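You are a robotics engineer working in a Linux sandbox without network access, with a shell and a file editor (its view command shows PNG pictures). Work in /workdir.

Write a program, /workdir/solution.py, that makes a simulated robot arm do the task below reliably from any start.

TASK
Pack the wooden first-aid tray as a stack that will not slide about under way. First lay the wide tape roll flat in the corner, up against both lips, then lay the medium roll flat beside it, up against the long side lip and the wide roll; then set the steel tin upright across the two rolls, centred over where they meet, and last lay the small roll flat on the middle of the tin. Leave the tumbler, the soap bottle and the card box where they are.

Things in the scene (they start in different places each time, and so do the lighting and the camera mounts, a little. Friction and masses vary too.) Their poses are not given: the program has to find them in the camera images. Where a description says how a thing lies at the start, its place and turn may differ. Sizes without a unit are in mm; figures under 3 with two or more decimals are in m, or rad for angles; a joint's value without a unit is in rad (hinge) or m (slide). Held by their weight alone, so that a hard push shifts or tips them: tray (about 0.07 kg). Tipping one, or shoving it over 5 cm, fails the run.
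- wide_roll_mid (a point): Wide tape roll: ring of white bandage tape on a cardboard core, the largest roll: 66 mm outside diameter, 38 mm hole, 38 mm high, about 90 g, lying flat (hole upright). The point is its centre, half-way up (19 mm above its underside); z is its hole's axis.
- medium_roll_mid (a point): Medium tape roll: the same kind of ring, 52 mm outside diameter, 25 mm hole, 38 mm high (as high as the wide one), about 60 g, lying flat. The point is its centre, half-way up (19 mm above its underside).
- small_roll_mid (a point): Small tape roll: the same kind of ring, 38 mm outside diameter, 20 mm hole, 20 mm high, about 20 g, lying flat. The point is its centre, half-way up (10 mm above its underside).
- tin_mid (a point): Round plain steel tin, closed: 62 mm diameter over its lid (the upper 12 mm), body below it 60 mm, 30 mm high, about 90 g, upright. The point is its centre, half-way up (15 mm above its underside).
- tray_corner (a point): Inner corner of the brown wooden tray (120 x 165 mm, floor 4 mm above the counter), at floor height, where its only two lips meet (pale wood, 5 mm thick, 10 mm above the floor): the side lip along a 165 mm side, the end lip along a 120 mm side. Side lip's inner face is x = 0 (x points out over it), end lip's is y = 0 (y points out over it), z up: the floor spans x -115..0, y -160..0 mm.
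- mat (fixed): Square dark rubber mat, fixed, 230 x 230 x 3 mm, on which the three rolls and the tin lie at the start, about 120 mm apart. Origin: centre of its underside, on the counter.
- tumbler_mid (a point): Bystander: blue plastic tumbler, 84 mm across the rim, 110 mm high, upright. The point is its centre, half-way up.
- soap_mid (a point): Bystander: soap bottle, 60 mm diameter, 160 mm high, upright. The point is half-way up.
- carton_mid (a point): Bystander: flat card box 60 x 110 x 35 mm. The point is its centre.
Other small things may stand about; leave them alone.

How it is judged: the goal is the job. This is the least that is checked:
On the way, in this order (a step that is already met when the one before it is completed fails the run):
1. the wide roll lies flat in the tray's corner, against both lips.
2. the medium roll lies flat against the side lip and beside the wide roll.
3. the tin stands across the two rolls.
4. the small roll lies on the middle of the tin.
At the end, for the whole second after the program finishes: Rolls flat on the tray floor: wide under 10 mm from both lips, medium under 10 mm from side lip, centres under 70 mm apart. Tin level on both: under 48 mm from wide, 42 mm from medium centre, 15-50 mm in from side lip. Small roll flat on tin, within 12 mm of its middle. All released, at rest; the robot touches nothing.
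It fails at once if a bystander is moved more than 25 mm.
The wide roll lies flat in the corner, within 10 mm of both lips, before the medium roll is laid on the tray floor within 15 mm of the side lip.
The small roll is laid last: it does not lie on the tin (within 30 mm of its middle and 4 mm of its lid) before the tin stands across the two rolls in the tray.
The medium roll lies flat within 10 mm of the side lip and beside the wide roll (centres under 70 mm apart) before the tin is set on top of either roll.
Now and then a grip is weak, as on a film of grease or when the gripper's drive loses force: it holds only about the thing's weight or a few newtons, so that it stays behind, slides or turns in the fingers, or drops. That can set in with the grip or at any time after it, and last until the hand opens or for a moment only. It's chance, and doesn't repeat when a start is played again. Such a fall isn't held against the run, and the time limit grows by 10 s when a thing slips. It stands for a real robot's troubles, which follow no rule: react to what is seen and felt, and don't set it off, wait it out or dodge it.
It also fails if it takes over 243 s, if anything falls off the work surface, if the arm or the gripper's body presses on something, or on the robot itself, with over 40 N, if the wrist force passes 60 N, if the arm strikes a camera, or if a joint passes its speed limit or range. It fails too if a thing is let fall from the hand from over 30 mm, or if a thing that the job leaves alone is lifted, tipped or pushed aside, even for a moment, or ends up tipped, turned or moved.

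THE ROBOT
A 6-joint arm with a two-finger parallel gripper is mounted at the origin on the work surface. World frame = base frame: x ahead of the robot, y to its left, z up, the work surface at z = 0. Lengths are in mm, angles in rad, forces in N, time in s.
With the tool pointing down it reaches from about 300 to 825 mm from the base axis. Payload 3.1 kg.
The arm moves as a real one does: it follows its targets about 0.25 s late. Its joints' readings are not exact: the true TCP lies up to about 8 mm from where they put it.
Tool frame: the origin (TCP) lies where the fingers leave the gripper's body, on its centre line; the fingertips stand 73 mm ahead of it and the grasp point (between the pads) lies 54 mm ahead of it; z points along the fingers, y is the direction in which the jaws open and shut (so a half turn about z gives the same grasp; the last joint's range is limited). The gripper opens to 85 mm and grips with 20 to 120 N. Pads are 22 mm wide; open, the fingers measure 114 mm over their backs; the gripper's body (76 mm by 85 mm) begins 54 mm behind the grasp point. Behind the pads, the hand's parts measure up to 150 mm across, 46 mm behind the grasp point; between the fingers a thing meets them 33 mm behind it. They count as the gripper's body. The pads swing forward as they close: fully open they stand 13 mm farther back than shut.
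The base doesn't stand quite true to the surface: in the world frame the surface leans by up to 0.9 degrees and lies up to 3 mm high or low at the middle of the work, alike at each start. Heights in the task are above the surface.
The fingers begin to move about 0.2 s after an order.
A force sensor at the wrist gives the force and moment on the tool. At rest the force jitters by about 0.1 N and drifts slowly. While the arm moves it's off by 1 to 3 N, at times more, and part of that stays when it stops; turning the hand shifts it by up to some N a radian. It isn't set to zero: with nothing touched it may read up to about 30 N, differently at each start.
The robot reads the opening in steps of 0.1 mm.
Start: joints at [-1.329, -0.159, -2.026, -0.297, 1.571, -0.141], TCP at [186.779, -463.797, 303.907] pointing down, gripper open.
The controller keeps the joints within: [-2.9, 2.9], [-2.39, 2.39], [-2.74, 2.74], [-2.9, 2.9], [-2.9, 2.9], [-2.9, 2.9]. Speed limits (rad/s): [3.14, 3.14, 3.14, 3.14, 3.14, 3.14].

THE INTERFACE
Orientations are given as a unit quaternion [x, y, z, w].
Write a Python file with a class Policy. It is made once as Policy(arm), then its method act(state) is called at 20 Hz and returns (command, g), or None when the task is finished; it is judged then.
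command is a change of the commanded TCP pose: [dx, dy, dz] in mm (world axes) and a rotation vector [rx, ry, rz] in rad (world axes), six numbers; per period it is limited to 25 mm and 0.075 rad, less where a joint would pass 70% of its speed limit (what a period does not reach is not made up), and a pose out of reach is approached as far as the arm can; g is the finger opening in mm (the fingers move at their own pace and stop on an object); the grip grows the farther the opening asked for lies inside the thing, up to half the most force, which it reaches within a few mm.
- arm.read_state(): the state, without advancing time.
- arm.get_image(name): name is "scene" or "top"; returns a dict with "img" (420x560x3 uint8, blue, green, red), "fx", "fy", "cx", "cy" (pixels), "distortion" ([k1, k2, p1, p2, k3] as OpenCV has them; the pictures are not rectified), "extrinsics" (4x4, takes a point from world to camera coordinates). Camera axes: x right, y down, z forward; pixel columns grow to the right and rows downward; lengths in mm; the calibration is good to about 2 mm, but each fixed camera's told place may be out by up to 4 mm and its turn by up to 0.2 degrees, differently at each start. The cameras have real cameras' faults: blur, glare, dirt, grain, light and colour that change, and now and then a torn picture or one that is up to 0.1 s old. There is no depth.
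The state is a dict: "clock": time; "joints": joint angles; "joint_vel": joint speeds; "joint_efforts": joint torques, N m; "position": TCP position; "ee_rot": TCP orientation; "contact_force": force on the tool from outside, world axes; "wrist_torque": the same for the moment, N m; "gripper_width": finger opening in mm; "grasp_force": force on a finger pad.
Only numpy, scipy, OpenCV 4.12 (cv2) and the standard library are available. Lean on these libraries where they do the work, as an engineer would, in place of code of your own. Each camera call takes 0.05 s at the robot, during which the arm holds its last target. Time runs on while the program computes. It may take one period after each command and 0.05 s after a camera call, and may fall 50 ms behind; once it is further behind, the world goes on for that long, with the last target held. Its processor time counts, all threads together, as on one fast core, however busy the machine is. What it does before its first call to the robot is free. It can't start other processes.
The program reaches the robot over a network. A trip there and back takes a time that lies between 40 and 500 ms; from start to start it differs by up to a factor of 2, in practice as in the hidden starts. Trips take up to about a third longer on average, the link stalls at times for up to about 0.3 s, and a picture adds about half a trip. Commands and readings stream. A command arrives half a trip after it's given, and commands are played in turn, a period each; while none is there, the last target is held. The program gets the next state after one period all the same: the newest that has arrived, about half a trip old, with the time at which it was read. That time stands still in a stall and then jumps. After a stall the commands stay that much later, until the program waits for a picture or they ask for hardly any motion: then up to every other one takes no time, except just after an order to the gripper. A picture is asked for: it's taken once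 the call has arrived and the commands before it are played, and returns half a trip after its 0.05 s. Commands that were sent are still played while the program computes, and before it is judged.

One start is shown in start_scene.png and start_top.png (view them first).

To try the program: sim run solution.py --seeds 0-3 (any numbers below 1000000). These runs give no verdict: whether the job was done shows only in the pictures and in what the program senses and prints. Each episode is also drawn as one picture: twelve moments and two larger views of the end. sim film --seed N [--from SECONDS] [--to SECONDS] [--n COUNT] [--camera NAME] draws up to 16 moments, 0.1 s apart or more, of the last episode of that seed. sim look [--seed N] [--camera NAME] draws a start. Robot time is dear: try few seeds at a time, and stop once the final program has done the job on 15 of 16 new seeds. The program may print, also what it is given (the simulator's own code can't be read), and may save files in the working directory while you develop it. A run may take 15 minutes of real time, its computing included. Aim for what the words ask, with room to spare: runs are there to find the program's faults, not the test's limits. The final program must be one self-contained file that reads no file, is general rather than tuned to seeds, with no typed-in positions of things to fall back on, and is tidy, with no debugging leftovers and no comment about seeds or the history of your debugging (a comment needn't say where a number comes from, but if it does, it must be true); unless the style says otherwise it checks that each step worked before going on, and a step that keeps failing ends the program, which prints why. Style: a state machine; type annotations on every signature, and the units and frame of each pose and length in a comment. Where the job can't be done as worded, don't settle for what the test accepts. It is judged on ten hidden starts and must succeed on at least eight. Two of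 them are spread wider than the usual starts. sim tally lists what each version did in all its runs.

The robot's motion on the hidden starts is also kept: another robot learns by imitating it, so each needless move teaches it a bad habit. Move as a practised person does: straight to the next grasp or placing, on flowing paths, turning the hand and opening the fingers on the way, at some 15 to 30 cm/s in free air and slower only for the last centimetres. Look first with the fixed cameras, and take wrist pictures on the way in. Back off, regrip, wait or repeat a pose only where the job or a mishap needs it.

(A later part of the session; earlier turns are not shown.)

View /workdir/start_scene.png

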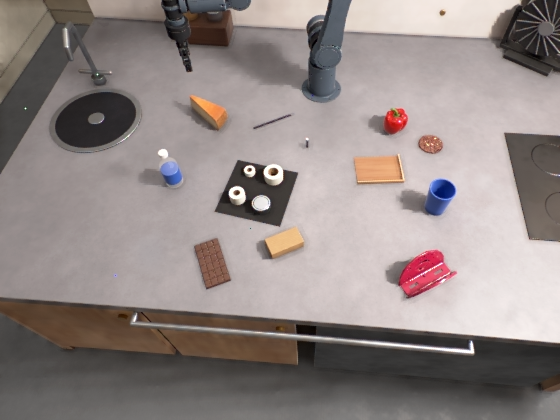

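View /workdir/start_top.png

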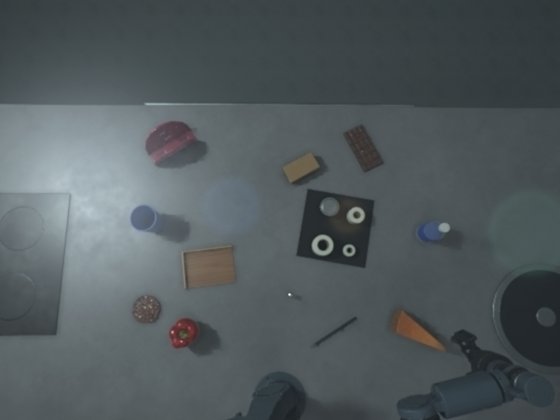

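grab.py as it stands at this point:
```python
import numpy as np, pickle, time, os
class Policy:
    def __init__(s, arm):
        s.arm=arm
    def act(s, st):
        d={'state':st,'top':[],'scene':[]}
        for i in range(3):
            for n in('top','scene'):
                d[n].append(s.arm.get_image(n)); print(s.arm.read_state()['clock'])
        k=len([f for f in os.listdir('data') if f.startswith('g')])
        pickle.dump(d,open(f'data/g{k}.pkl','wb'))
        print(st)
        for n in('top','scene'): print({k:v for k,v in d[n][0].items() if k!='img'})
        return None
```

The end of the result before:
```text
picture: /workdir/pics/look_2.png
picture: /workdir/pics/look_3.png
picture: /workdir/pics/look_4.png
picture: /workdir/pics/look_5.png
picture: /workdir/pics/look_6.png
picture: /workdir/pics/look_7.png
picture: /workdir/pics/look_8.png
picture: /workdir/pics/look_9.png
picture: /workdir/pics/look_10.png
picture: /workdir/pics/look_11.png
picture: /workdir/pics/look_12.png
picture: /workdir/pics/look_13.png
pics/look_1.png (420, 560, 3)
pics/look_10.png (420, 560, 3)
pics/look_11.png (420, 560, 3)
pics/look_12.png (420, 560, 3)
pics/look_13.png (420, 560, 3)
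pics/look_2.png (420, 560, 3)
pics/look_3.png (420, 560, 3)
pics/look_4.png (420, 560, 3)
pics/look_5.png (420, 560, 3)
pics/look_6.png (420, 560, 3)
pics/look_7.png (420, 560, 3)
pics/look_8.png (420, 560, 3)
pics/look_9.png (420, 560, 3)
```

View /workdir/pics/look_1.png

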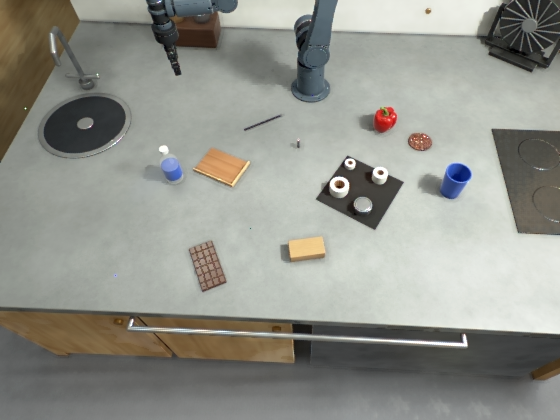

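```bash
cd /workdir; python3 -c "
import cv2,numpy as np
I=[cv2.imread(f'pics/look_{i}.png')[80:] for i in range(2,14)]
cv2.imwrite('m.png',np.vstack([np.hstack(I[i:i+3]) for i in range(0,12,3)]))
import pickle
R=[]
for k in (0,1):
  d=pickle.load(open(f'data/g{k}.pkl','rb'))
  R.append(np.hstack([cv2.resize(d['top'][0]['img'][160:320,140:420],None,fx=3.5,fy=3.5,interpolation=cv2.INTER_CUBIC),cv2.resize(d['scene'][0]['img'][110:270,170:450],None,fx=3.5,fy=3.5,interpolation=cv2.INTER_CUBIC)]))
cv2.imwrite('z.png',np.vstack(R))
"
```

View /workdir/m.png

View /workdir/z.png

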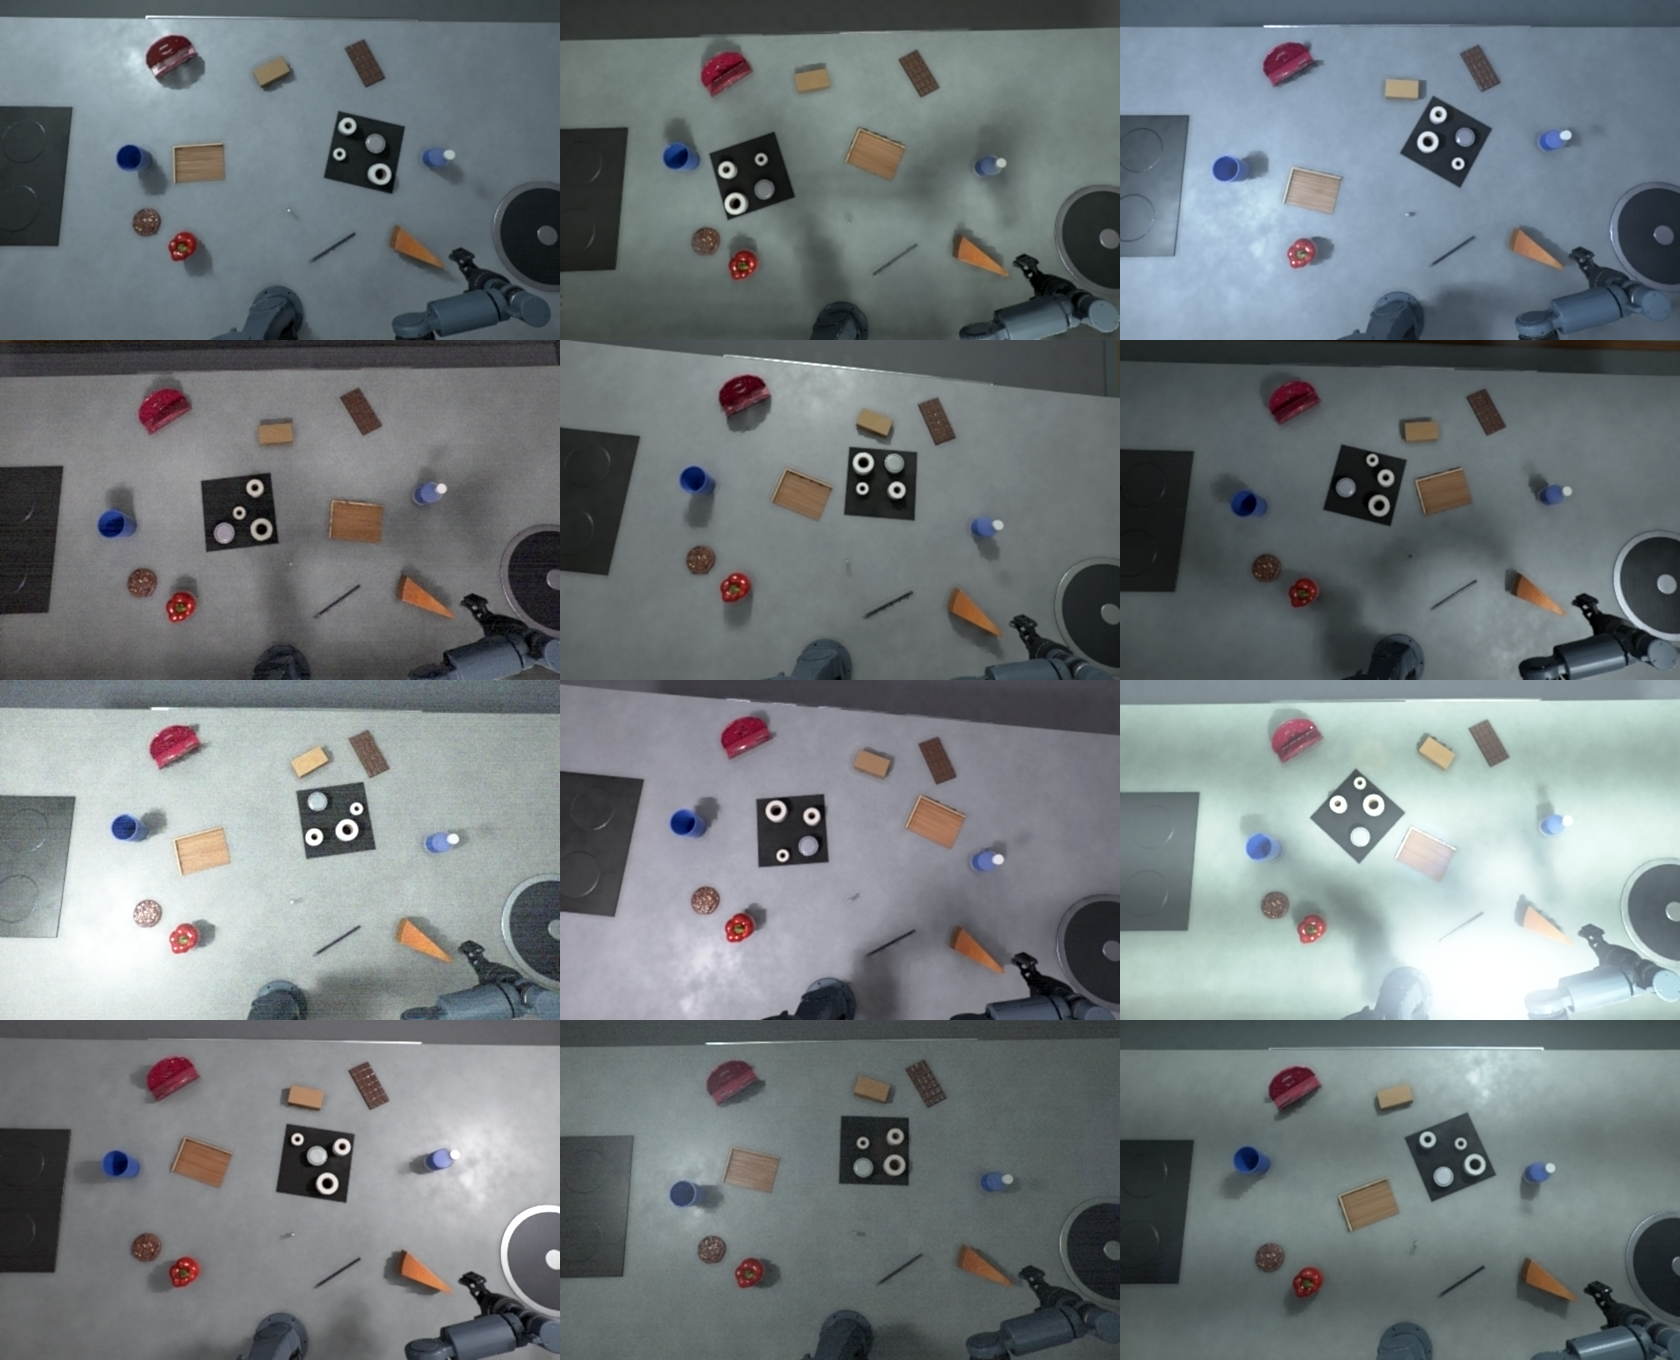

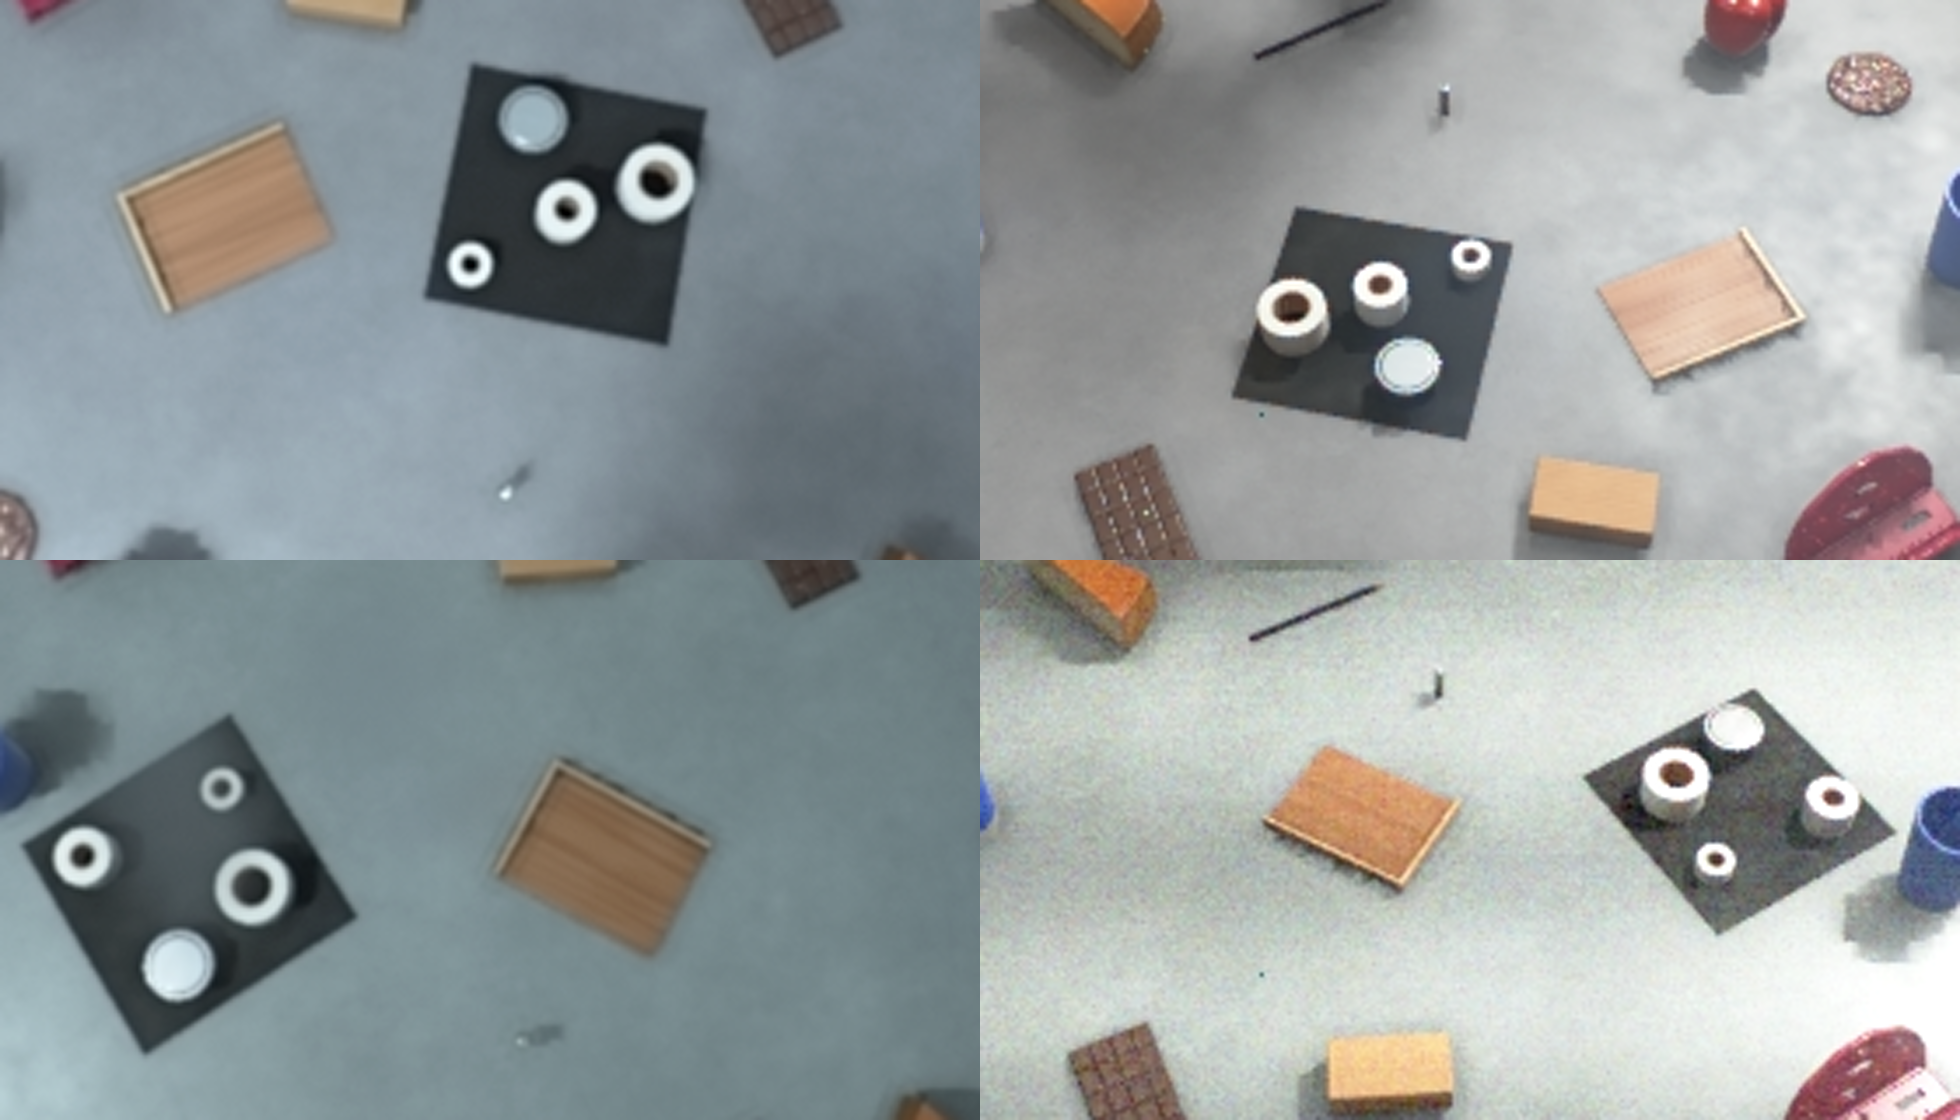

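```bash
cd /workdir; cat > util.py <<'E'
import numpy as np, cv2, pickle
def proj(c,P):
    P=np.asarray(P,float);E=c['extrinsics'];q=P@E[:3,:3].T+E[:3,3];x=q[...,0]/q[...,2];y=q[...,1]/q[...,2]
    k=c['distortion'];r=x*x+y*y;f=1+k[0]*r+k[1]*r*r+k[4]*r**3
    return np.stack([c['fx']*x*f+c['cx'],c['fy']*y*f+c['cy']],-1)
def rect(c,z=0,s=1.5):
    X,Y=np.meshgrid(np.arange(900,150,-s),np.arange(600,-600,-s),indexing='ij')
    uv=proj(c,np.stack([X,Y,X*0+z],-1)).astype('f4');im=cv2.remap(c['img'],uv,None,cv2.INTER_CUBIC)
    for x in range(200,900,100):
        for y in range(-500,600,100):
            p=(int((600-y)/s),int((900-x)/s));cv2.circle(im,p,2,(0,0,255),-1);cv2.putText(im,f'{x//100},{y//100}',p,0,.35,(0,255,255))
    return im
E
python3 -c "
from util import *
R=[]
for k in (0,1):
  d=pickle.load(open(f'data/g{k}.pkl','rb'));R.append(np.hstack([rect(d[n][0]) for n in('top','scene')]))
cv2.imwrite('z.png',np.vstack(R))"
```

View /workdir/z.png

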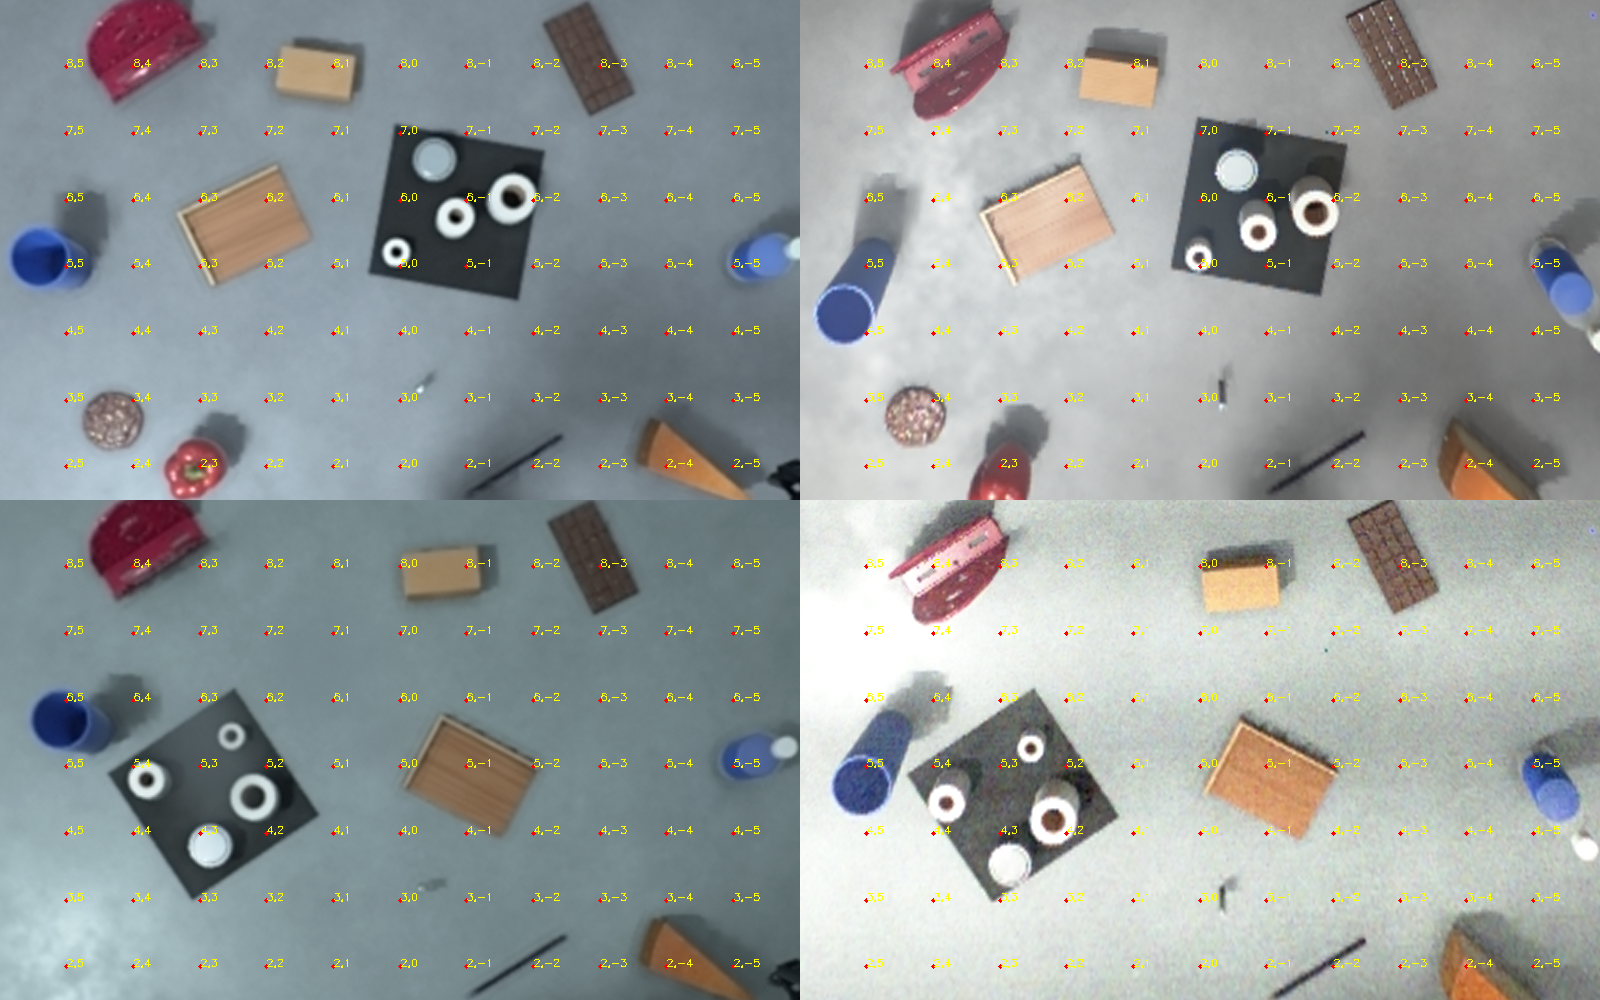

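```bash
cd /workdir; cat > probe.py <<'E'
import numpy as np, pickle
from scipy.spatial.transform import Rotation as R
def down(y): return R.from_euler('z',y)*R.from_euler('x',np.pi)
class Policy:
    def __init__(s, arm):
        s.arm=arm; s.g=85; s.log=[]; s.pics=[]; s.gen=s.run()
    def act(s, st):
        s.st=st
        c=next(s.gen,None)
        if c is None:
            pickle.dump((s.log,s.pics),open('data/probe.pkl','wb')); return None
        s.log.append((st,s.p.copy(),s.g))
        return c,s.g
    def move(s,p,y,v=250):
        p=np.array(p,float);p0=s.p.copy();rv=(down(y)*s.r.inv()).as_rotvec()
        n=int(max(np.linalg.norm(p-p0)/v*1.5,np.linalg.norm(rv)/.7,.4)*20);u0=0
        for i in range(1,n+1):
            t=i/n;u=t*t*(3-2*t);s.p=p0+u*(p-p0);yield np.r_[(p-p0),rv]*(u-u0);u0=u
        s.r=down(y)
    def wait(s,n):
        for i in range(n): yield np.zeros(6)
    def snap(s):
        s.pics.append({'top':s.arm.get_image('top'),'scene':s.arm.get_image('scene'),'state':s.arm.read_state()})
    def run(s):
        s.p=s.st['position'].copy();s.r=R.from_quat(s.st['ee_rot'])
        for k,(x,y) in enumerate([(400,-320),(680,-330),(700,90),(690,380),(400,330),(400,100)]):
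            yaw=-np.pi/2 if k in(1,4) else 0
            s.g=85
            yield from s.move((x,y,160),yaw);yield from s.move((x,y,110),yaw);yield from s.wait(10);s.snap()
            print('err',s.st['position']-s.p,(R.from_quat(s.st['ee_rot'])*s.r.inv()).as_rotvec())
            s.g=0
            yield from s.move((x,y,84),yaw);yield from s.wait(20)
            f0=s.st['contact_force'][2]
            while s.st['contact_force'][2]-f0<3 and s.p[2]>50:
                s.p[2]-=.12;yield np.array([0,0,-.12,0,0,0])
            print('touch',s.st['clock'],s.st['position'],s.p,s.st['contact_force'][2]-f0)
            yield from s.move((x,y,160),yaw)
E
sim run probe.py --seeds 0
```

```text
seed 0: stopped at 94.82 s: the force at the wrist passed 60 N (94.82 s)
  peaks (forces smoothed over 0.04 s; joint_speed as a share of its limit): {'wrist_N': 60.18, 'joint_speed': 0.44}
  printed:
    err [ 3.12558451 -2.07693503 48.18777176] [-0.00844906 -0.01616925  0.00031106]
    touch 13.7583 [ 401.91847237 -322.42333291   71.67125118] [ 400.   -320.     64.08] 4.093415469644379
    err [-1.43590182 -3.56327807 48.44162323] [-0.01157972  0.00602553  0.01255349]
    touch 29.7083 [ 681.96791488 -332.38777133   69.5266438 ] [ 680.  -330.    61.8] 3.2999469123820324
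    err [ 1.01520825 -3.22014924 51.33909738] [-0.00091532 -0.01120913 -0.00536703]
    touch 46.6667 [701.74325719  87.64044665  67.51211645] [700.    90.    60.24] 4.02162024996105
    err [ 1.63569751 -3.15988254 41.73553554] [-0.00342431 -0.01125923  0.0044512 ]
    touch 63.2333 [691.77834084 377.60824569  66.35720991] [690.   380.    59.04] 3.168450499500757
    err [ 5.3776583  -1.16852259 54.75720315] [-0.01173647 -0.00317869  0.01696083]
    touch 78.275 [401.91537179 327.64566489  71.67910742] [400.  330.   64.2] 3.0827319518047878
    err [ 2.89052277  2.80571916 56.10980389] [-0.00446422 -0.01694858 -0.01440026]
    touch 94.1 [401.47984081  97.62944354  69.74915979] [400.   100.    62.28] 5.048726241325568
seed 0 drawn, picture: /workdir/pics/film_3_0.png
1 run
```

```bash
cd /workdir; python3 - <<'E'
s=open('probe.py').read()
s=s.replace("[(400,-320),(680,-330),(700,90),(690,380),(400,330),(400,100)]","[(400,-320),(700,90)]").replace("yaw=-np.pi/2 if k in(1,4) else 0","yaw=0")
s=s.replace("s.wait(10)","s.wait(30)").replace("(x,y,84)","(x,y,74)").replace("-=.12","-=.06").replace("-.12","-.06")
s=s.replace("""            yield from s.move((x,y,160),yaw)
""","""            s.p[2]+=3;yield np.array([0,0,3,0,0,0])
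            pickle.dump((s.log,s.pics),open('data/probe.pkl','wb'))
            yield from s.move((x,y,160),yaw)
""")
open('probe.py','w').write(s)
E
sim run probe.py --seeds 1; python3 - <<'E'
import pickle,numpy as np
np.set_printoptions(precision=2,suppress=True,linewidth=200)
L,P=pickle.load(open('/workdir/data/probe.pkl','rb'))
for i,(s,p,g) in enumerate(L[:520]):
    if i<200 and i%3==0 or i%8==0: print(i,round(s['clock'],2),p,s['position'],s['contact_force'],g,round(s['gripper_width'],1),round(s['grasp_force'],1))
E
python3 -c "import matplotlib"
```

```text
seed 1: ran (33.77 s)
  peaks (forces smoothed over 0.04 s; joint_speed as a share of its limit): {'wrist_N': 16.78, 'joint_speed': 0.23}
  printed:
    err [ 1.90561845 -2.41552457  5.35232835] [-0.00463562 -0.01391976  0.00339718]
    touch 12.9167 [ 401.75219267 -322.03437632   71.67280493] [ 400.   -320.     65.72] 3.7544535844080977
    err [ 1.93833256 -2.58651417  5.35615327] [-0.00434289 -0.01395438  0.00304687]
    touch 31.4667 [701.78363786  87.71062574  67.53138287] [700.    90.    61.34] 3.0647012804780998
seed 1 drawn, picture: /workdir/pics/film_4_1.png
1 run
0 0.0 [ 185.42 -461.08  298.3 ] [ 184.9  -461.42  298.63] [ 0.69 -4.4  -1.99] 85 85.4 0.0
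3 0.0 [ 192.69 -456.3   293.61] [ 184.9  -461.42  298.63] [ 0.69 -4.4  -1.99] 85 85.4 0.0
6 0.11 [ 207.27 -446.71  284.21] [ 184.9  -461.41  298.67] [ 0.79 -4.41 -1.97] 85 85.4 0.0
8 0.24 [ 220.25 -438.17  275.85] [ 184.9  -461.4   298.68] [ 0.8  -4.33 -1.99] 85 85.4 0.0
9 0.29 [ 227.54 -433.38  271.15] [ 184.9  -461.41  298.68] [ 0.71 -4.46 -2.02] 85 85.4 0.0
12 0.45 [ 251.88 -417.38  255.46] [ 185.6  -461.93  299.82] [-0.12 -4.39 -1.9 ] 85 85.0 0.0
15 0.58 [ 278.66 -399.78  238.21] [ 192.3  -459.35  298.89] [ 0.76 -2.78 -1.1 ] 85 85.0 0.0
16 0.63 [ 287.84 -393.74  232.29] [ 196.1  -457.04  296.69] [-0.16 -4.44 -2.96] 85 85.0 0.0
18 0.72 [ 306.24 -381.64  220.43] [ 203.99 -452.17  292.37] [ 1.31 -4.45 -3.48] 85 85.0 0.0
21 0.9 [ 333.02 -364.04  203.17] [ 224.41 -439.15  282.11] [ 0.46 -4.01 -1.56] 85 85.0 0.0
24 0.99 [ 357.36 -348.04  187.48] [ 237.25 -430.97  274.25] [ 0.76 -4.94 -1.37] 85 85.0 0.0
27 1.12 [ 377.63 -334.71  174.42] [ 255.6  -418.95  262.54] [-0.26 -4.6  -2.6 ] 85 85.0 0.0
30 1.29 [ 392.21 -325.12  165.02] [ 280.89 -402.85  246.37] [ 0.7  -4.45 -0.26] 85 85.0 0.0
32 1.39 [ 397.97 -321.33  161.31] [ 297.74 -392.08  235.58] [ 2.28 -2.91 -2.54] 85 85.0 0.0
33 1.47 [ 399.48 -320.34  160.33] [ 310.72 -383.71  227.23] [ 1.51 -2.52 -3.43] 85 85.0 0.0
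36 1.56 [ 400.   -320.    152.19] [ 326.5  -373.45  217.09] [ 0.34 -3.57 -1.9 ] 85 85.0 0.0
39 1.68 [ 400.   -320.    125.82] [ 346.98 -359.97  203.91] [ 0.45 -3.49 -1.92] 85 85.0 0.0
40 1.84 [ 400.   -320.    117.81] [ 369.6  -344.83  189.26] [ 1.42 -3.06  0.75] 85 85.0 0.0
42 1.92 [ 400. -320.  110.] [ 378.31 -338.57  183.1 ] [ 1.53 -3.35 -0.9 ] 85 85.0 0.0
45 2.09 [ 400. -320.  110.] [ 392.57 -326.99  171.24] [ 1.76 -3.27 -2.53] 85 85.0 0.0
48 2.17 [ 400. -320.  110.] [ 396.51 -323.85  167.6 ] [ 1.74 -2.8  -2.49] 85 85.0 0.0
51 2.4 [ 400. -320.  110.] [ 405.05 -321.84  148.41] [ 1.64 -4.34 -0.32] 85 85.0 0.0
54 2.55 [ 400. -320.  110.] [ 405.04 -321.41  129.69] [ 0.9  -3.16 -3.09] 85 85.0 0.0
56 2.62 [ 400. -320.  110.] [ 404.93 -321.29  124.85] [ 1.5  -3.35 -1.09] 85 85.0 0.0
57 2.67 [ 400. -320.  110.] [ 404.71 -321.13  122.19] [ 1.03 -3.41 -1.33] 85 85.0 0.0
60 2.84 [ 400. -320.  110.] [ 404.26 -320.54  117.56] [ 1.35 -3.37 -1.96] 85 85.0 0.0
63 2.99 [ 400. -320.  110.] [ 403.19 -321.35  116.23] [ 0.67 -3.64 -2.01] 85 85.0 0.0
64 3.04 [ 400. -320.  110.] [ 402.88 -321.6   115.98] [ 0.94 -3.81 -2.08] 85 85.0 0.0
66 3.12 [ 400. -320.  110.] [ 402.48 -321.95  115.72] [ 0.99 -3.67 -1.7 ] 85 85.0 0.0
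69 3.26 [ 400. -320.  110.] [ 402.1  -322.28  115.49] [ 1.24 -3.42 -1.99] 85 85.0 0.0
72 3.41 [ 400. -320.  110.] [ 401.92 -322.41  115.36] [ 1.14 -3.57 -1.82] 85 85.0 0.0
75 4.67 [ 400.   -320.     98.61] [ 401.84 -322.42  115.27] [ 0.99 -3.52 -2.02] 0 85.0 0.0
78 4.79 [ 400.   -320.     79.62] [ 401.85 -322.43  115.28] [ 1.   -3.39 -1.9 ] 0 85.0 0.0
80 4.99 [ 400. -320.   74.] [ 401.85 -322.42  115.28] [ 0.95 -3.51 -1.95] 0 85.0 0.0
81 5.04 [ 400. -320.   74.] [ 401.85 -322.42  115.28] [ 0.98 -3.39 -1.86] 0 85.0 0.0
84 5.21 [ 400. -320.   74.] [ 402.17 -322.75  112.68] [ 1.15 -3.38 -1.44] 0 81.5 0.0
87 5.33 [ 400. -320.   74.] [ 402.02 -322.59  103.76] [ 0.06 -3.88 -1.2 ] 0 65.8 0.0
88 5.38 [ 400. -320.   74.] [ 401.94 -322.53   98.86] [ 0.61 -3.88 -3.12] 0 58.5 0.0
90 5.5 [ 400. -320.   74.] [ 401.71 -322.31   88.21] [ 0.87 -4.04 -2.15] 0 39.6 0.0
93 5.65 [ 400. -320.   74.] [ 401.75 -322.46   82.27] [ 1.31 -3.54 -2.49] 0 15.7 0.0
96 5.8 [ 400. -320.   74.] [ 401.84 -322.54   80.36] [ 1.07 -3.55 -1.93] 0 0.0 0.0
99 5.96 [ 400. -320.   74.] [ 401.85 -322.55   79.71] [ 0.84 -3.56 -1.97] 0 0.0 0.0
102 6.09 [ 400.   -320.     73.88] [ 401.83 -322.53   79.49] [ 0.95 -3.47 -1.9 ] 0 0.0 0.0
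104 6.2 [ 400.   -320.     73.76] [ 401.82 -322.51   79.39] [ 0.87 -3.41 -1.78] 0 0.0 0.0
105 6.25 [ 400.  -320.    73.7] [ 401.81 -322.52   79.37] [ 0.89 -3.43 -1.77] 0 0.0 0.0
108 6.36 [ 400.   -320.     73.52] [ 401.81 -322.5    79.33] [ 0.92 -3.47 -1.93] 0 0.0 0.0
111 6.54 [ 400.   -320.     73.34] [ 401.8 -322.5   79.3] [ 0.77 -3.52 -1.88] 0 0.0 0.0
112 6.59 [ 400.   -320.     73.28] [ 401.8  -322.49   79.29] [ 0.89 -3.54 -1.92] 0 0.0 0.0
114 6.71 [ 400.   -320.     73.16] [ 401.8  -322.49   79.18] [ 0.7  -3.69 -1.68] 0 0.0 0.0
117 6.85 [ 400.   -320.     72.98] [ 401.8  -322.5    79.01] [ 0.92 -3.44 -1.91] 0 0.0 0.0
120 6.97 [ 400.  -320.    72.8] [ 401.8  -322.49   78.85] [ 0.77 -3.49 -1.81] 0 0.0 0.0
123 7.15 [ 400.   -320.     72.62] [ 401.8  -322.5    78.65] [ 0.95 -3.42 -1.77] 0 0.0 0.0
126 7.28 [ 400.   -320.     72.44] [ 401.8  -322.5    78.51] [ 1.01 -3.74 -1.97] 0 0.0 0.0
128 7.38 [ 400.   -320.     72.32] [ 401.8  -322.5    78.39] [ 0.83 -3.53 -1.85] 0 0.0 0.0
129 7.42 [ 400.   -320.     72.26] [ 401.8  -322.5    78.34] [ 0.86 -3.66 -1.91] 0 0.0 0.0
132 7.58 [ 400.   -320.     72.08] [ 401.87 -322.43   78.15] [ 0.91 -3.57 -1.84] 0 0.0 0.0
135 7.74 [ 400.  -320.    71.9] [ 401.86 -322.44   77.95] [ 0.96 -3.68 -1.59] 0 0.0 0.0
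136 7.79 [ 400.   -320.     71.84] [ 401.87 -322.45   77.9 ] [ 0.83 -3.74 -1.7 ] 0 0.0 0.0
138 7.9 [ 400.   -320.     71.72] [ 401.87 -322.45   77.77] [ 0.93 -3.6  -1.79] 0 0.0 0.0
141 8.03 [ 400.   -320.     71.54] [ 401.87 -322.44   77.62] [ 0.97 -3.6  -1.82] 0 0.0 0.0
144 8.18 [ 400.   -320.     71.36] [ 401.87 -322.44   77.44] [ 1.17 -3.57 -1.83] 0 0.0 0.0
147 8.34 [ 400.   -320.     71.18] [ 401.87 -322.44   77.27] [ 1.14 -3.71 -1.79] 0 0.0 0.0
150 8.47 [ 400. -320.   71.] [ 401.88 -322.44   77.13] [ 1.07 -3.59 -1.93] 0 0.0 0.0
152 8.57 [ 400.   -320.     70.88] [ 401.88 -322.45   77.02] [ 0.99 -3.62 -1.85] 0 0.0 0.0
153 8.62 [ 400.   -320.     70.82] [ 401.88 -322.45   76.96] [ 1.12 -3.61 -1.8 ] 0 0.0 0.0
156 8.78 [ 400.   -320.     70.64] [ 401.87 -322.45   76.74] [ 0.96 -3.56 -1.88] 0 0.0 0.0
159 8.93 [ 400.   -320.     70.46] [ 401.87 -322.44   76.55] [ 0.74 -3.55 -1.85] 0 0.0 0.0
160 9.0 [ 400.  -320.    70.4] [ 401.88 -322.44   76.47] [ 0.94 -3.64 -1.78] 0 0.0 0.0
162 9.1 [ 400.   -320.     70.28] [ 401.88 -322.45   76.35] [ 0.88 -3.59 -1.85] 0 0.0 0.0
165 9.23 [ 400.  -320.    70.1] [ 401.88 -322.45   76.19] [ 1.02 -3.51 -1.69] 0 0.0 0.0
168 9.39 [ 400.   -320.     69.92] [ 401.87 -322.44   75.99] [ 0.88 -3.53 -1.9 ] 0 0.0 0.0
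171 9.53 [ 400.   -320.     69.74] [ 401.88 -322.45   75.86] [ 0.88 -3.63 -1.88] 0 0.0 0.0
174 9.7 [ 400.   -320.     69.56] [ 401.79 -322.53   75.64] [ 1.02 -3.61 -1.71] 0 0.0 0.0
176 9.8 [ 400.   -320.     69.44] [ 401.79 -322.53   75.51] [ 0.88 -3.67 -1.56] 0 0.0 0.0
177 9.81 [ 400.   -320.     69.38] [ 401.79 -322.52   75.49] [ 1.05 -3.67 -1.64] 0 0.0 0.0
180 9.94 [ 400.  -320.    69.2] [ 401.8  -322.52   75.34] [ 0.89 -3.5  -1.88] 0 0.0 0.0
183 10.13 [ 400.   -320.     69.02] [ 401.8  -322.52   75.11] [ 0.93 -3.58 -1.76] 0 0.0 0.0
184 10.18 [ 400.   -320.     68.96] [ 401.79 -322.53   75.06] [ 0.96 -3.48 -1.64] 0 0.0 0.0
186 10.28 [ 400.   -320.     68.84] [ 401.79 -322.53   74.94] [ 1.01 -3.73 -1.91] 0 0.0 0.0
189 10.43 [ 400.   -320.     68.66] [ 401.79 -322.52   74.76] [ 1.01 -3.55 -1.75] 0 0.0 0.0
192 10.59 [ 400.   -320.     68.48] [ 401.79 -322.52   74.57] [ 1.03 -3.55 -1.9 ] 0 0.0 0.0
195 10.72 [ 400.  -320.    68.3] [ 401.79 -322.52   74.44] [ 0.98 -3.62 -1.98] 0 0.0 0.0
198 10.91 [ 400.   -320.     68.12] [ 401.79 -322.52   74.25] [ 1.19 -3.51 -1.76] 0 0.0 0.0
200 10.99 [ 400. -320.   68.] [ 401.79 -322.52   74.13] [ 1.21 -3.67 -1.86] 0 0.0 0.0
208 11.38 [ 400.   -320.     67.52] [ 401.78 -322.1    73.4 ] [ 1.31 -3.44 -1.73] 0 0.0 0.0
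216 11.74 [ 400.   -320.     67.04] [ 401.74 -322.02   72.88] [ 1.2  -3.7  -1.81] 0 0.0 0.0
224 12.2 [ 400.   -320.     66.56] [ 401.73 -322.01   72.33] [ 1.08 -3.52 -1.94] 0 0.0 0.0
232 12.57 [ 400.   -320.     66.08] [ 401.72 -322.01   71.88] [ 1.09 -3.65 -1.7 ] 0 0.0 0.0
240 12.97 [ 400.   -320.     71.28] [ 401.76 -322.04   71.65] [-1.62 -1.09  2.81] 0 0.0 2.3
248 13.35 [ 400.   -320.    157.44] [ 401.78 -322.07   71.57] [-6.74  3.81 10.44] 0 0.0 6.1
256 13.78 [ 411.3  -304.56  160.  ] [ 398.93 -323.72   99.08] [ 1.37 -4.32 -2.06] 85 0.0 0.0
264 14.2 [ 446.88 -255.94  160.  ] [ 400.98 -322.32  157.97] [ 1.41 -3.76 -0.67] 85 17.1 0.0
272 14.59 [ 498.45 -185.45  160.  ] [ 423.42 -293.05  164.57] [ 0.83 -3.27 -2.6 ] 85 74.5 0.0
280 14.97 [ 557.5  -104.75  160.  ] [ 457.05 -248.75  168.64] [ 0.35 -4.45 -1.28] 85 85.0 0.0
288 15.4 [615.48 -25.52 160.  ] [ 514.22 -171.28  168.9 ] [ 1.84 -4.16 -1.04] 85 85.0 0.0
296 15.79 [663.85  40.6  160.  ] [571.93 -92.46 169.09] [ 1.06 -2.75 -3.06] 85 85.0 0.0
304 16.18 [694.1   81.93 160.  ] [626.86 -16.72 169.15] [-0.53 -2.39 -1.84] 85 85.0 0.0
312 16.59 [700.    90.   144.18] [672.53  46.95 169.04] [ 0.42 -2.94 -2.12] 85 85.0 0.0
320 16.98 [700.  90. 110.] [696.82  83.03 167.01] [ 0.6  -3.57 -1.07] 85 85.0 0.0
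328 17.38 [700.  90. 110.] [703.7   89.31 138.01] [ 0.78 -4.25 -3.27] 85 85.0 0.0
336 17.77 [700.  90. 110.] [702.24  88.17 117.08] [ 0.71 -3.54 -1.92] 85 85.0 0.0
344 18.15 [700.  90. 110.] [701.99  87.46 115.52] [ 1.1  -3.57 -1.96] 85 85.0 0.0
352 19.72 [700.    90.    85.39] [701.91  87.3  115.28] [ 0.93 -3.64 -1.78] 0 85.0 0.0
360 20.1 [700.  90.  74.] [702.31  87.33 114.19] [ 0.71 -3.26 -1.87] 0 85.0 0.0
368 20.53 [700.  90.  74.] [701.73  87.3   83.03] [ 1.16 -3.3  -1.7 ] 0 22.4 0.0
376 20.94 [700.    90.    73.94] [701.98  87.31  79.63] [ 0.95 -3.67 -1.99] 0 0.0 0.0
384 21.35 [700.    90.    73.46] [701.92  87.32  79.31] [ 0.96 -3.57 -1.87] 0 0.0 0.0
392 21.7 [700.    90.    72.98] [701.91  87.31  79.05] [ 1.05 -3.7  -1.7 ] 0 0.0 0.0
400 22.03 [700.   90.   72.5] [701.91  87.31  78.67] [ 0.99 -3.49 -1.97] 0 0.0 0.0
408 22.52 [700.    90.    72.02] [701.91  87.42  78.09] [ 0.95 -3.72 -1.74] 0 0.0 0.0
416 22.93 [700.    90.    71.54] [701.91  87.42  77.6 ] [ 1.16 -3.45 -1.71] 0 0.0 0.0
424 23.3 [700.    90.    71.06] [701.87  87.75  77.17] [ 1.08 -3.35 -1.64] 0 0.0 0.0
432 23.72 [700.    90.    70.58] [701.86  87.88  76.67] [ 0.94 -3.65 -1.9 ] 0 0.0 0.0
440 24.13 [700.   90.   70.1] [701.85  87.89  76.16] [ 0.97 -3.56 -1.72] 0 0.0 0.0
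448 24.55 [700.    90.    69.62] [701.86  87.88  75.72] [ 1.1  -3.52 -1.96] 0 0.0 0.0
456 24.93 [700.    90.    69.14] [701.85  87.9   75.18] [ 0.98 -3.51 -1.91] 0 0.0 0.0
464 25.32 [700.    90.    68.66] [701.85  87.89  74.71] [ 1.19 -3.52 -1.72] 0 0.0 0.0
472 25.72 [700.    90.    68.18] [701.85  87.89  74.23] [ 1.07 -3.52 -1.97] 0 0.0 0.0
480 26.03 [700.   90.   67.7] [701.84  87.89  73.86] [ 1.07 -3.58 -1.7 ] 0 0.0 0.0
488 26.55 [700.    90.    67.22] [701.84  87.89  73.25] [ 0.97 -3.7  -1.91] 0 0.0 0.0
496 26.92 [700.    90.    66.74] [701.83  87.88  72.78] [ 0.99 -3.56 -1.72] 0 0.0 0.0
504 27.34 [700.    90.    66.26] [701.82  87.89  72.32] [ 1.13 -3.57 -1.87] 0 0.0 0.0
512 27.75 [700.    90.    65.78] [701.81  87.88  71.78] [ 0.96 -3.55 -1.84] 0 0.0 0.0
Traceback (most recent call last):
  File "<string>", line 1, in <module>
    import matplotlib
ModuleNotFoundError: No module named 'matplotlib'
```

```bash
cd /workdir; sed -i 's/; print(s.arm.read_state()\[.clock.\])//; /print(/d' grab.py; sim run grab.py --seeds 5-14 | grep -c ran; cat > camstat.py <<'E'
from util import *
np.set_printoptions(precision=1,suppress=True,linewidth=200)
D=[pickle.load(open(f'data/g{k}.pkl','rb')) for k in range(12)]
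def hp(im):
    g=np.log(cv2.cvtColor(im,6).astype('f4')+10);return cv2.GaussianBlur(g,(0,0),1)-cv2.GaussianBlur(g,(0,0),6)
for k,d in enumerate(D):
  for n in('top','scene'):
    for i in(1,2):
      a,b=hp(d[n][0]['img']),hp(d[n][i]['img'])
      s=[]
      for r in range(20,380,30):
        m=cv2.matchTemplate(a[r-3:r+33],b[r:r+30,25:-25],cv2.TM_CCOEFF_NORMED);_,v,_,l=cv2.minMaxLoc(m);s.append(l[0]-25 if v>.5 else 0)
      if any(s):print('tear',k,n,i,s)
def patch(c,x,y,h):
    X,Y=np.meshgrid(np.arange(x-h,x+h,.5),np.arange(y-h,y+h,.5),indexing='ij')
    return cv2.cvtColor(cv2.remap(c['img'],proj(c,np.stack([X,Y,X*0+8],-1)).astype('f4'),None,cv2.INTER_CUBIC),6)
O={}
for n in('top','scene'):
  t=patch(D[0][n][0],810,-280,90);o=[]
  for d in D:
    _,v,_,l=cv2.minMaxLoc(cv2.matchTemplate(patch(d[n][0],810,-280,110),t,cv2.TM_CCOEFF_NORMED));o.append([l[1]/2-20,l[0]/2-20])
  o=np.array(o);O[n]=o-o.mean(0);print(n,O[n].T,o.std(0))
print((O['top']+O['scene']).T/2)
cv2.imwrite('z.png',np.vstack([np.hstack([d['scene'][0]['img'][60:300,100:520] for d in D[i:i+4]]) for i in(0,4,8)]))
E
python3 camstat.py
```

View /workdir/z.png

```text
10
tear 3 top 1 [1, 0, -1, 0, 0, 0, 0, 0, 0, 0, 0, 0]
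tear 3 top 2 [-1, 0, 0, 0, 0, 0, 0, 0, 0, 0, 0, 0]
tear 10 top 2 [0, -1, 0, 0, 0, 0, 0, 0, 0, 0, 0, 0]
top [[ -3.3  -1.3  -2.8   0.7  -2.3  -1.8   1.7  -3.3  -4.8  -2.3   2.7  16.7]
 [  5.6  -1.4  -1.4   0.1  -0.9  -2.9   2.1   2.6   2.6   5.1   3.1 -14.4]] [5.5 5. ]
scene [[  5.9   0.4  -2.6   1.4   1.9   6.9  -0.6  -1.1   1.9   2.4  -2.6 -14.1]
 [  4.    1.    4.    0.   -2.5  -3.5   4.5  -2.    6.    5.5  -1.  -16. ]] [5.1 5.8]
[[  1.3  -0.4  -2.7   1.1  -0.2   2.6   0.6  -2.2  -1.4   0.1   0.1   1.3]
 [  4.8  -0.2   1.3   0.   -1.7  -3.2   3.3   0.3   4.3   5.3   1.  -15.2]]
```

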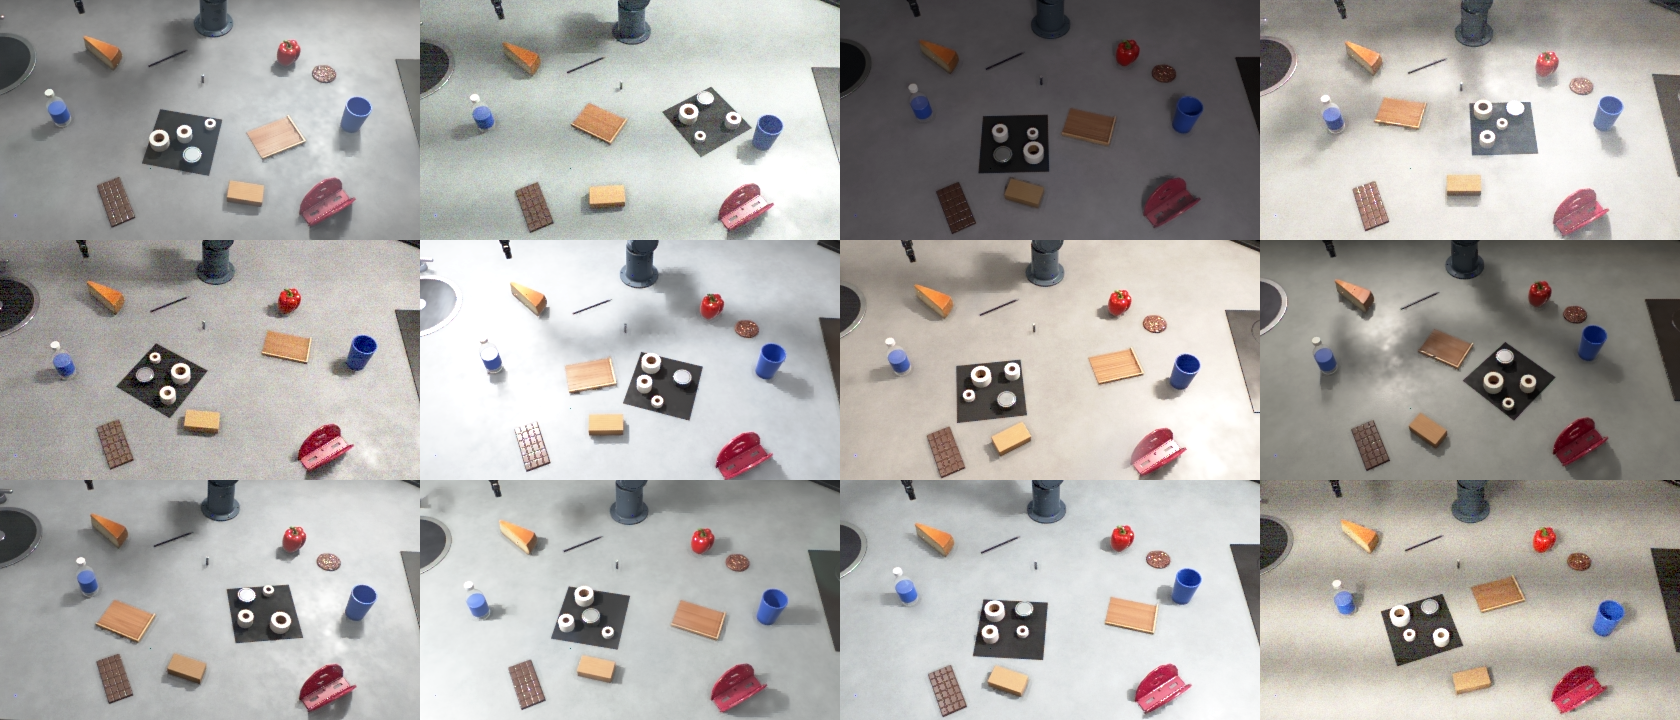

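```bash
cd /workdir; cat > fk.py <<'E'
import pickle,numpy as np
from scipy.optimize import least_squares as ls
from scipy.spatial.transform import Rotation as R
np.set_printoptions(precision=4,suppress=True,linewidth=200)
L,P=pickle.load(open('data/probe.pkl','rb'))
Q=np.array([l[0]['joints'] for l in L]);X=np.array([l[0]['position'] for l in L]);RR=R.from_quat([l[0]['ee_rot'] for l in L])
def fk(p,q,s5=1):
    q=np.atleast_2d(q);Ry=lambda a:R.from_rotvec(np.outer(a,[0,1,0]));Rz=lambda a:R.from_rotvec(np.outer(a,[0,0,1]))
    B=Rz(q[:,0]);A1=B*Ry(-q[:,1]);A2=B*Ry(-(q[:,1]-q[:,2]));A3=B*Ry(-(q[:,1]-q[:,2]+q[:,3]-np.pi/2))
    if SG<0:A1=B*Ry(q[:,1]);A2=B*Ry((q[:,1]-q[:,2]));A3=B*Ry((q[:,1]-q[:,2]+q[:,3]-np.pi/2))
    A4=A3*R.from_rotvec(np.outer(s5*(q[:,4]-np.pi/2),[1,0,0]))
    return B.apply([0,p[0],p[1]])+A1.apply([0,0,p[2]])+A2.apply([0,0,p[3]])+A3.apply([p[4],0,0])+A4.apply([0,0,p[5]]),A4*Rz(-q[:,5])*R.from_euler('x',np.pi)
best=[]
for SG in(1,-1):
 for s5 in(1,-1):
  r=ls(lambda p:(fk(p,Q,s5)[0]-X).ravel(),[0,200,400,300,100,-200]);e=(fk(r.x,Q,s5)[1]*RR.inv()).magnitude().max();print(SG,s5,r.x,np.abs(r.fun).max(),e);best.append((e+r.cost,SG,s5,r.x))
_,SG,s5,p=min(best)
q0=np.array([-1.329,-0.159,-2.026,-0.297,1.571,-0.141])
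def ik(t,rot):return ls(lambda q:np.r_[fk(p,q,s5)[0][0]-t,500*(fk(p,q,s5)[1]*rot.inv()).as_rotvec()[0]],q0).x
qs=ik([186.779,-463.797,303.907],R.from_euler('z',-1.188)*R.from_euler('x',np.pi));off=Q[0]-qs;print(qs,off)
rows=[]
for t in[(401.8,-322,71.7),(682,-332,69.55),(701.8,87.7,67.55),(691.8,377.6,66.4),(401.5,97.6,69.8),(550,0,69),(550,0,140)]:
    q=ik(t,R.from_euler('x',np.pi));x,r=fk(p,q-off,s5);tip=x[0]+r.apply([0,0,73])[0];g=x[0]+r.apply([0,0,58])[0]
    a=np.arctan2(t[1],t[0]);U=R.from_euler('z',-a);print(t,tip,U.apply(g-t+[0,0,58]),U.apply((r*R.from_euler('x',np.pi).inv()).as_rotvec()[0]));rows.append(np.r_[tip,t])
A=np.array(rows[:5])
for o in(0,3):
  M=np.c_[np.ones(5),A[:,o]-550,A[:,o+1]];c=np.linalg.lstsq(M,A[:,o+2])[0];print(c,M@c-A[:,o+2])
E
python3 fk.py; python3 -c "
from util import *
L,P=pickle.load(open('data/probe.pkl','rb'))
o=[]
for p in P:
  for n in('top','scene'):
    u=proj(p[n],p['state']['position']);o.append(cv2.resize(cv2.getRectSubPix(p[n]['img'],(110,110),tuple(map(float,u))),None,fx=4,fy=4,interpolation=2))
cv2.imwrite('z.png',np.hstack(o))"
```

View /workdir/z.png

```text
1 1 [  70.4751   65.3686 -233.4813  -44.149   464.3752  211.3379] 239.52008941157814 0.042074317821168807
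1 -1 [  70.1666 -132.4166 -232.1037  -44.7388  462.0905  407.5295] 239.58157863300937 0.042506391580724834
-1 1 [  70.29  234.23  338.05  356.35  207.65 -159.91] 2.2737367544323206e-12 2.7123336233610703e-13
-1 -1 [ 70.3516  36.4453 339.4276 355.7602 209.9346  36.2812] 4.253851189895045 0.015260281930223739
[-1.329  -0.1586 -2.0262 -0.2968  1.5708 -0.141 ] [-0.0034  0.0001 -0.0067  0.0075  0.0025  0.    ]
(401.8, -322, 71.7) [ 406.1986 -324.9683    2.8808] [5.0804 0.5001 4.1792] [-0.0044 -0.0139  0.0033]
(682, -332, 69.55) [ 686.8892 -332.6606    1.5206] [4.4742 1.6024 4.969 ] [-0.0038 -0.0141  0.0033]
(701.8, 87.7, 67.55) [706.4808  89.6178  -0.6588] [4.672  1.3803 4.7896] [-0.0039 -0.014   0.0033]
(691.8, 377.6, 66.4) [692.6361 380.2149  -1.5096] [1.7756 1.9503 5.0889] [-0.0037 -0.0141  0.0033]
(401.5, 97.6, 69.8) [406.7532  98.7643   0.6651] [ 5.1737 -0.0369  3.8635] [-0.0049 -0.0137  0.0033]
(550, 0, 69) [555.2488   0.6053   0.2747] [5.0399 0.669  4.2731] [-0.0043 -0.0139  0.0033]
(550, 0, 140) [554.9296   0.6453  71.6862] [4.7208 0.709  4.6847] [-0.0043 -0.0139  0.0033]
[ 0.6313 -0.0044 -0.0045] [-0.1461  0.0047  0.1923 -0.2065  0.1556]
[69.1181 -0.0077 -0.0044] [-0.0304  0.0109  0.0171 -0.0282  0.0306]
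```

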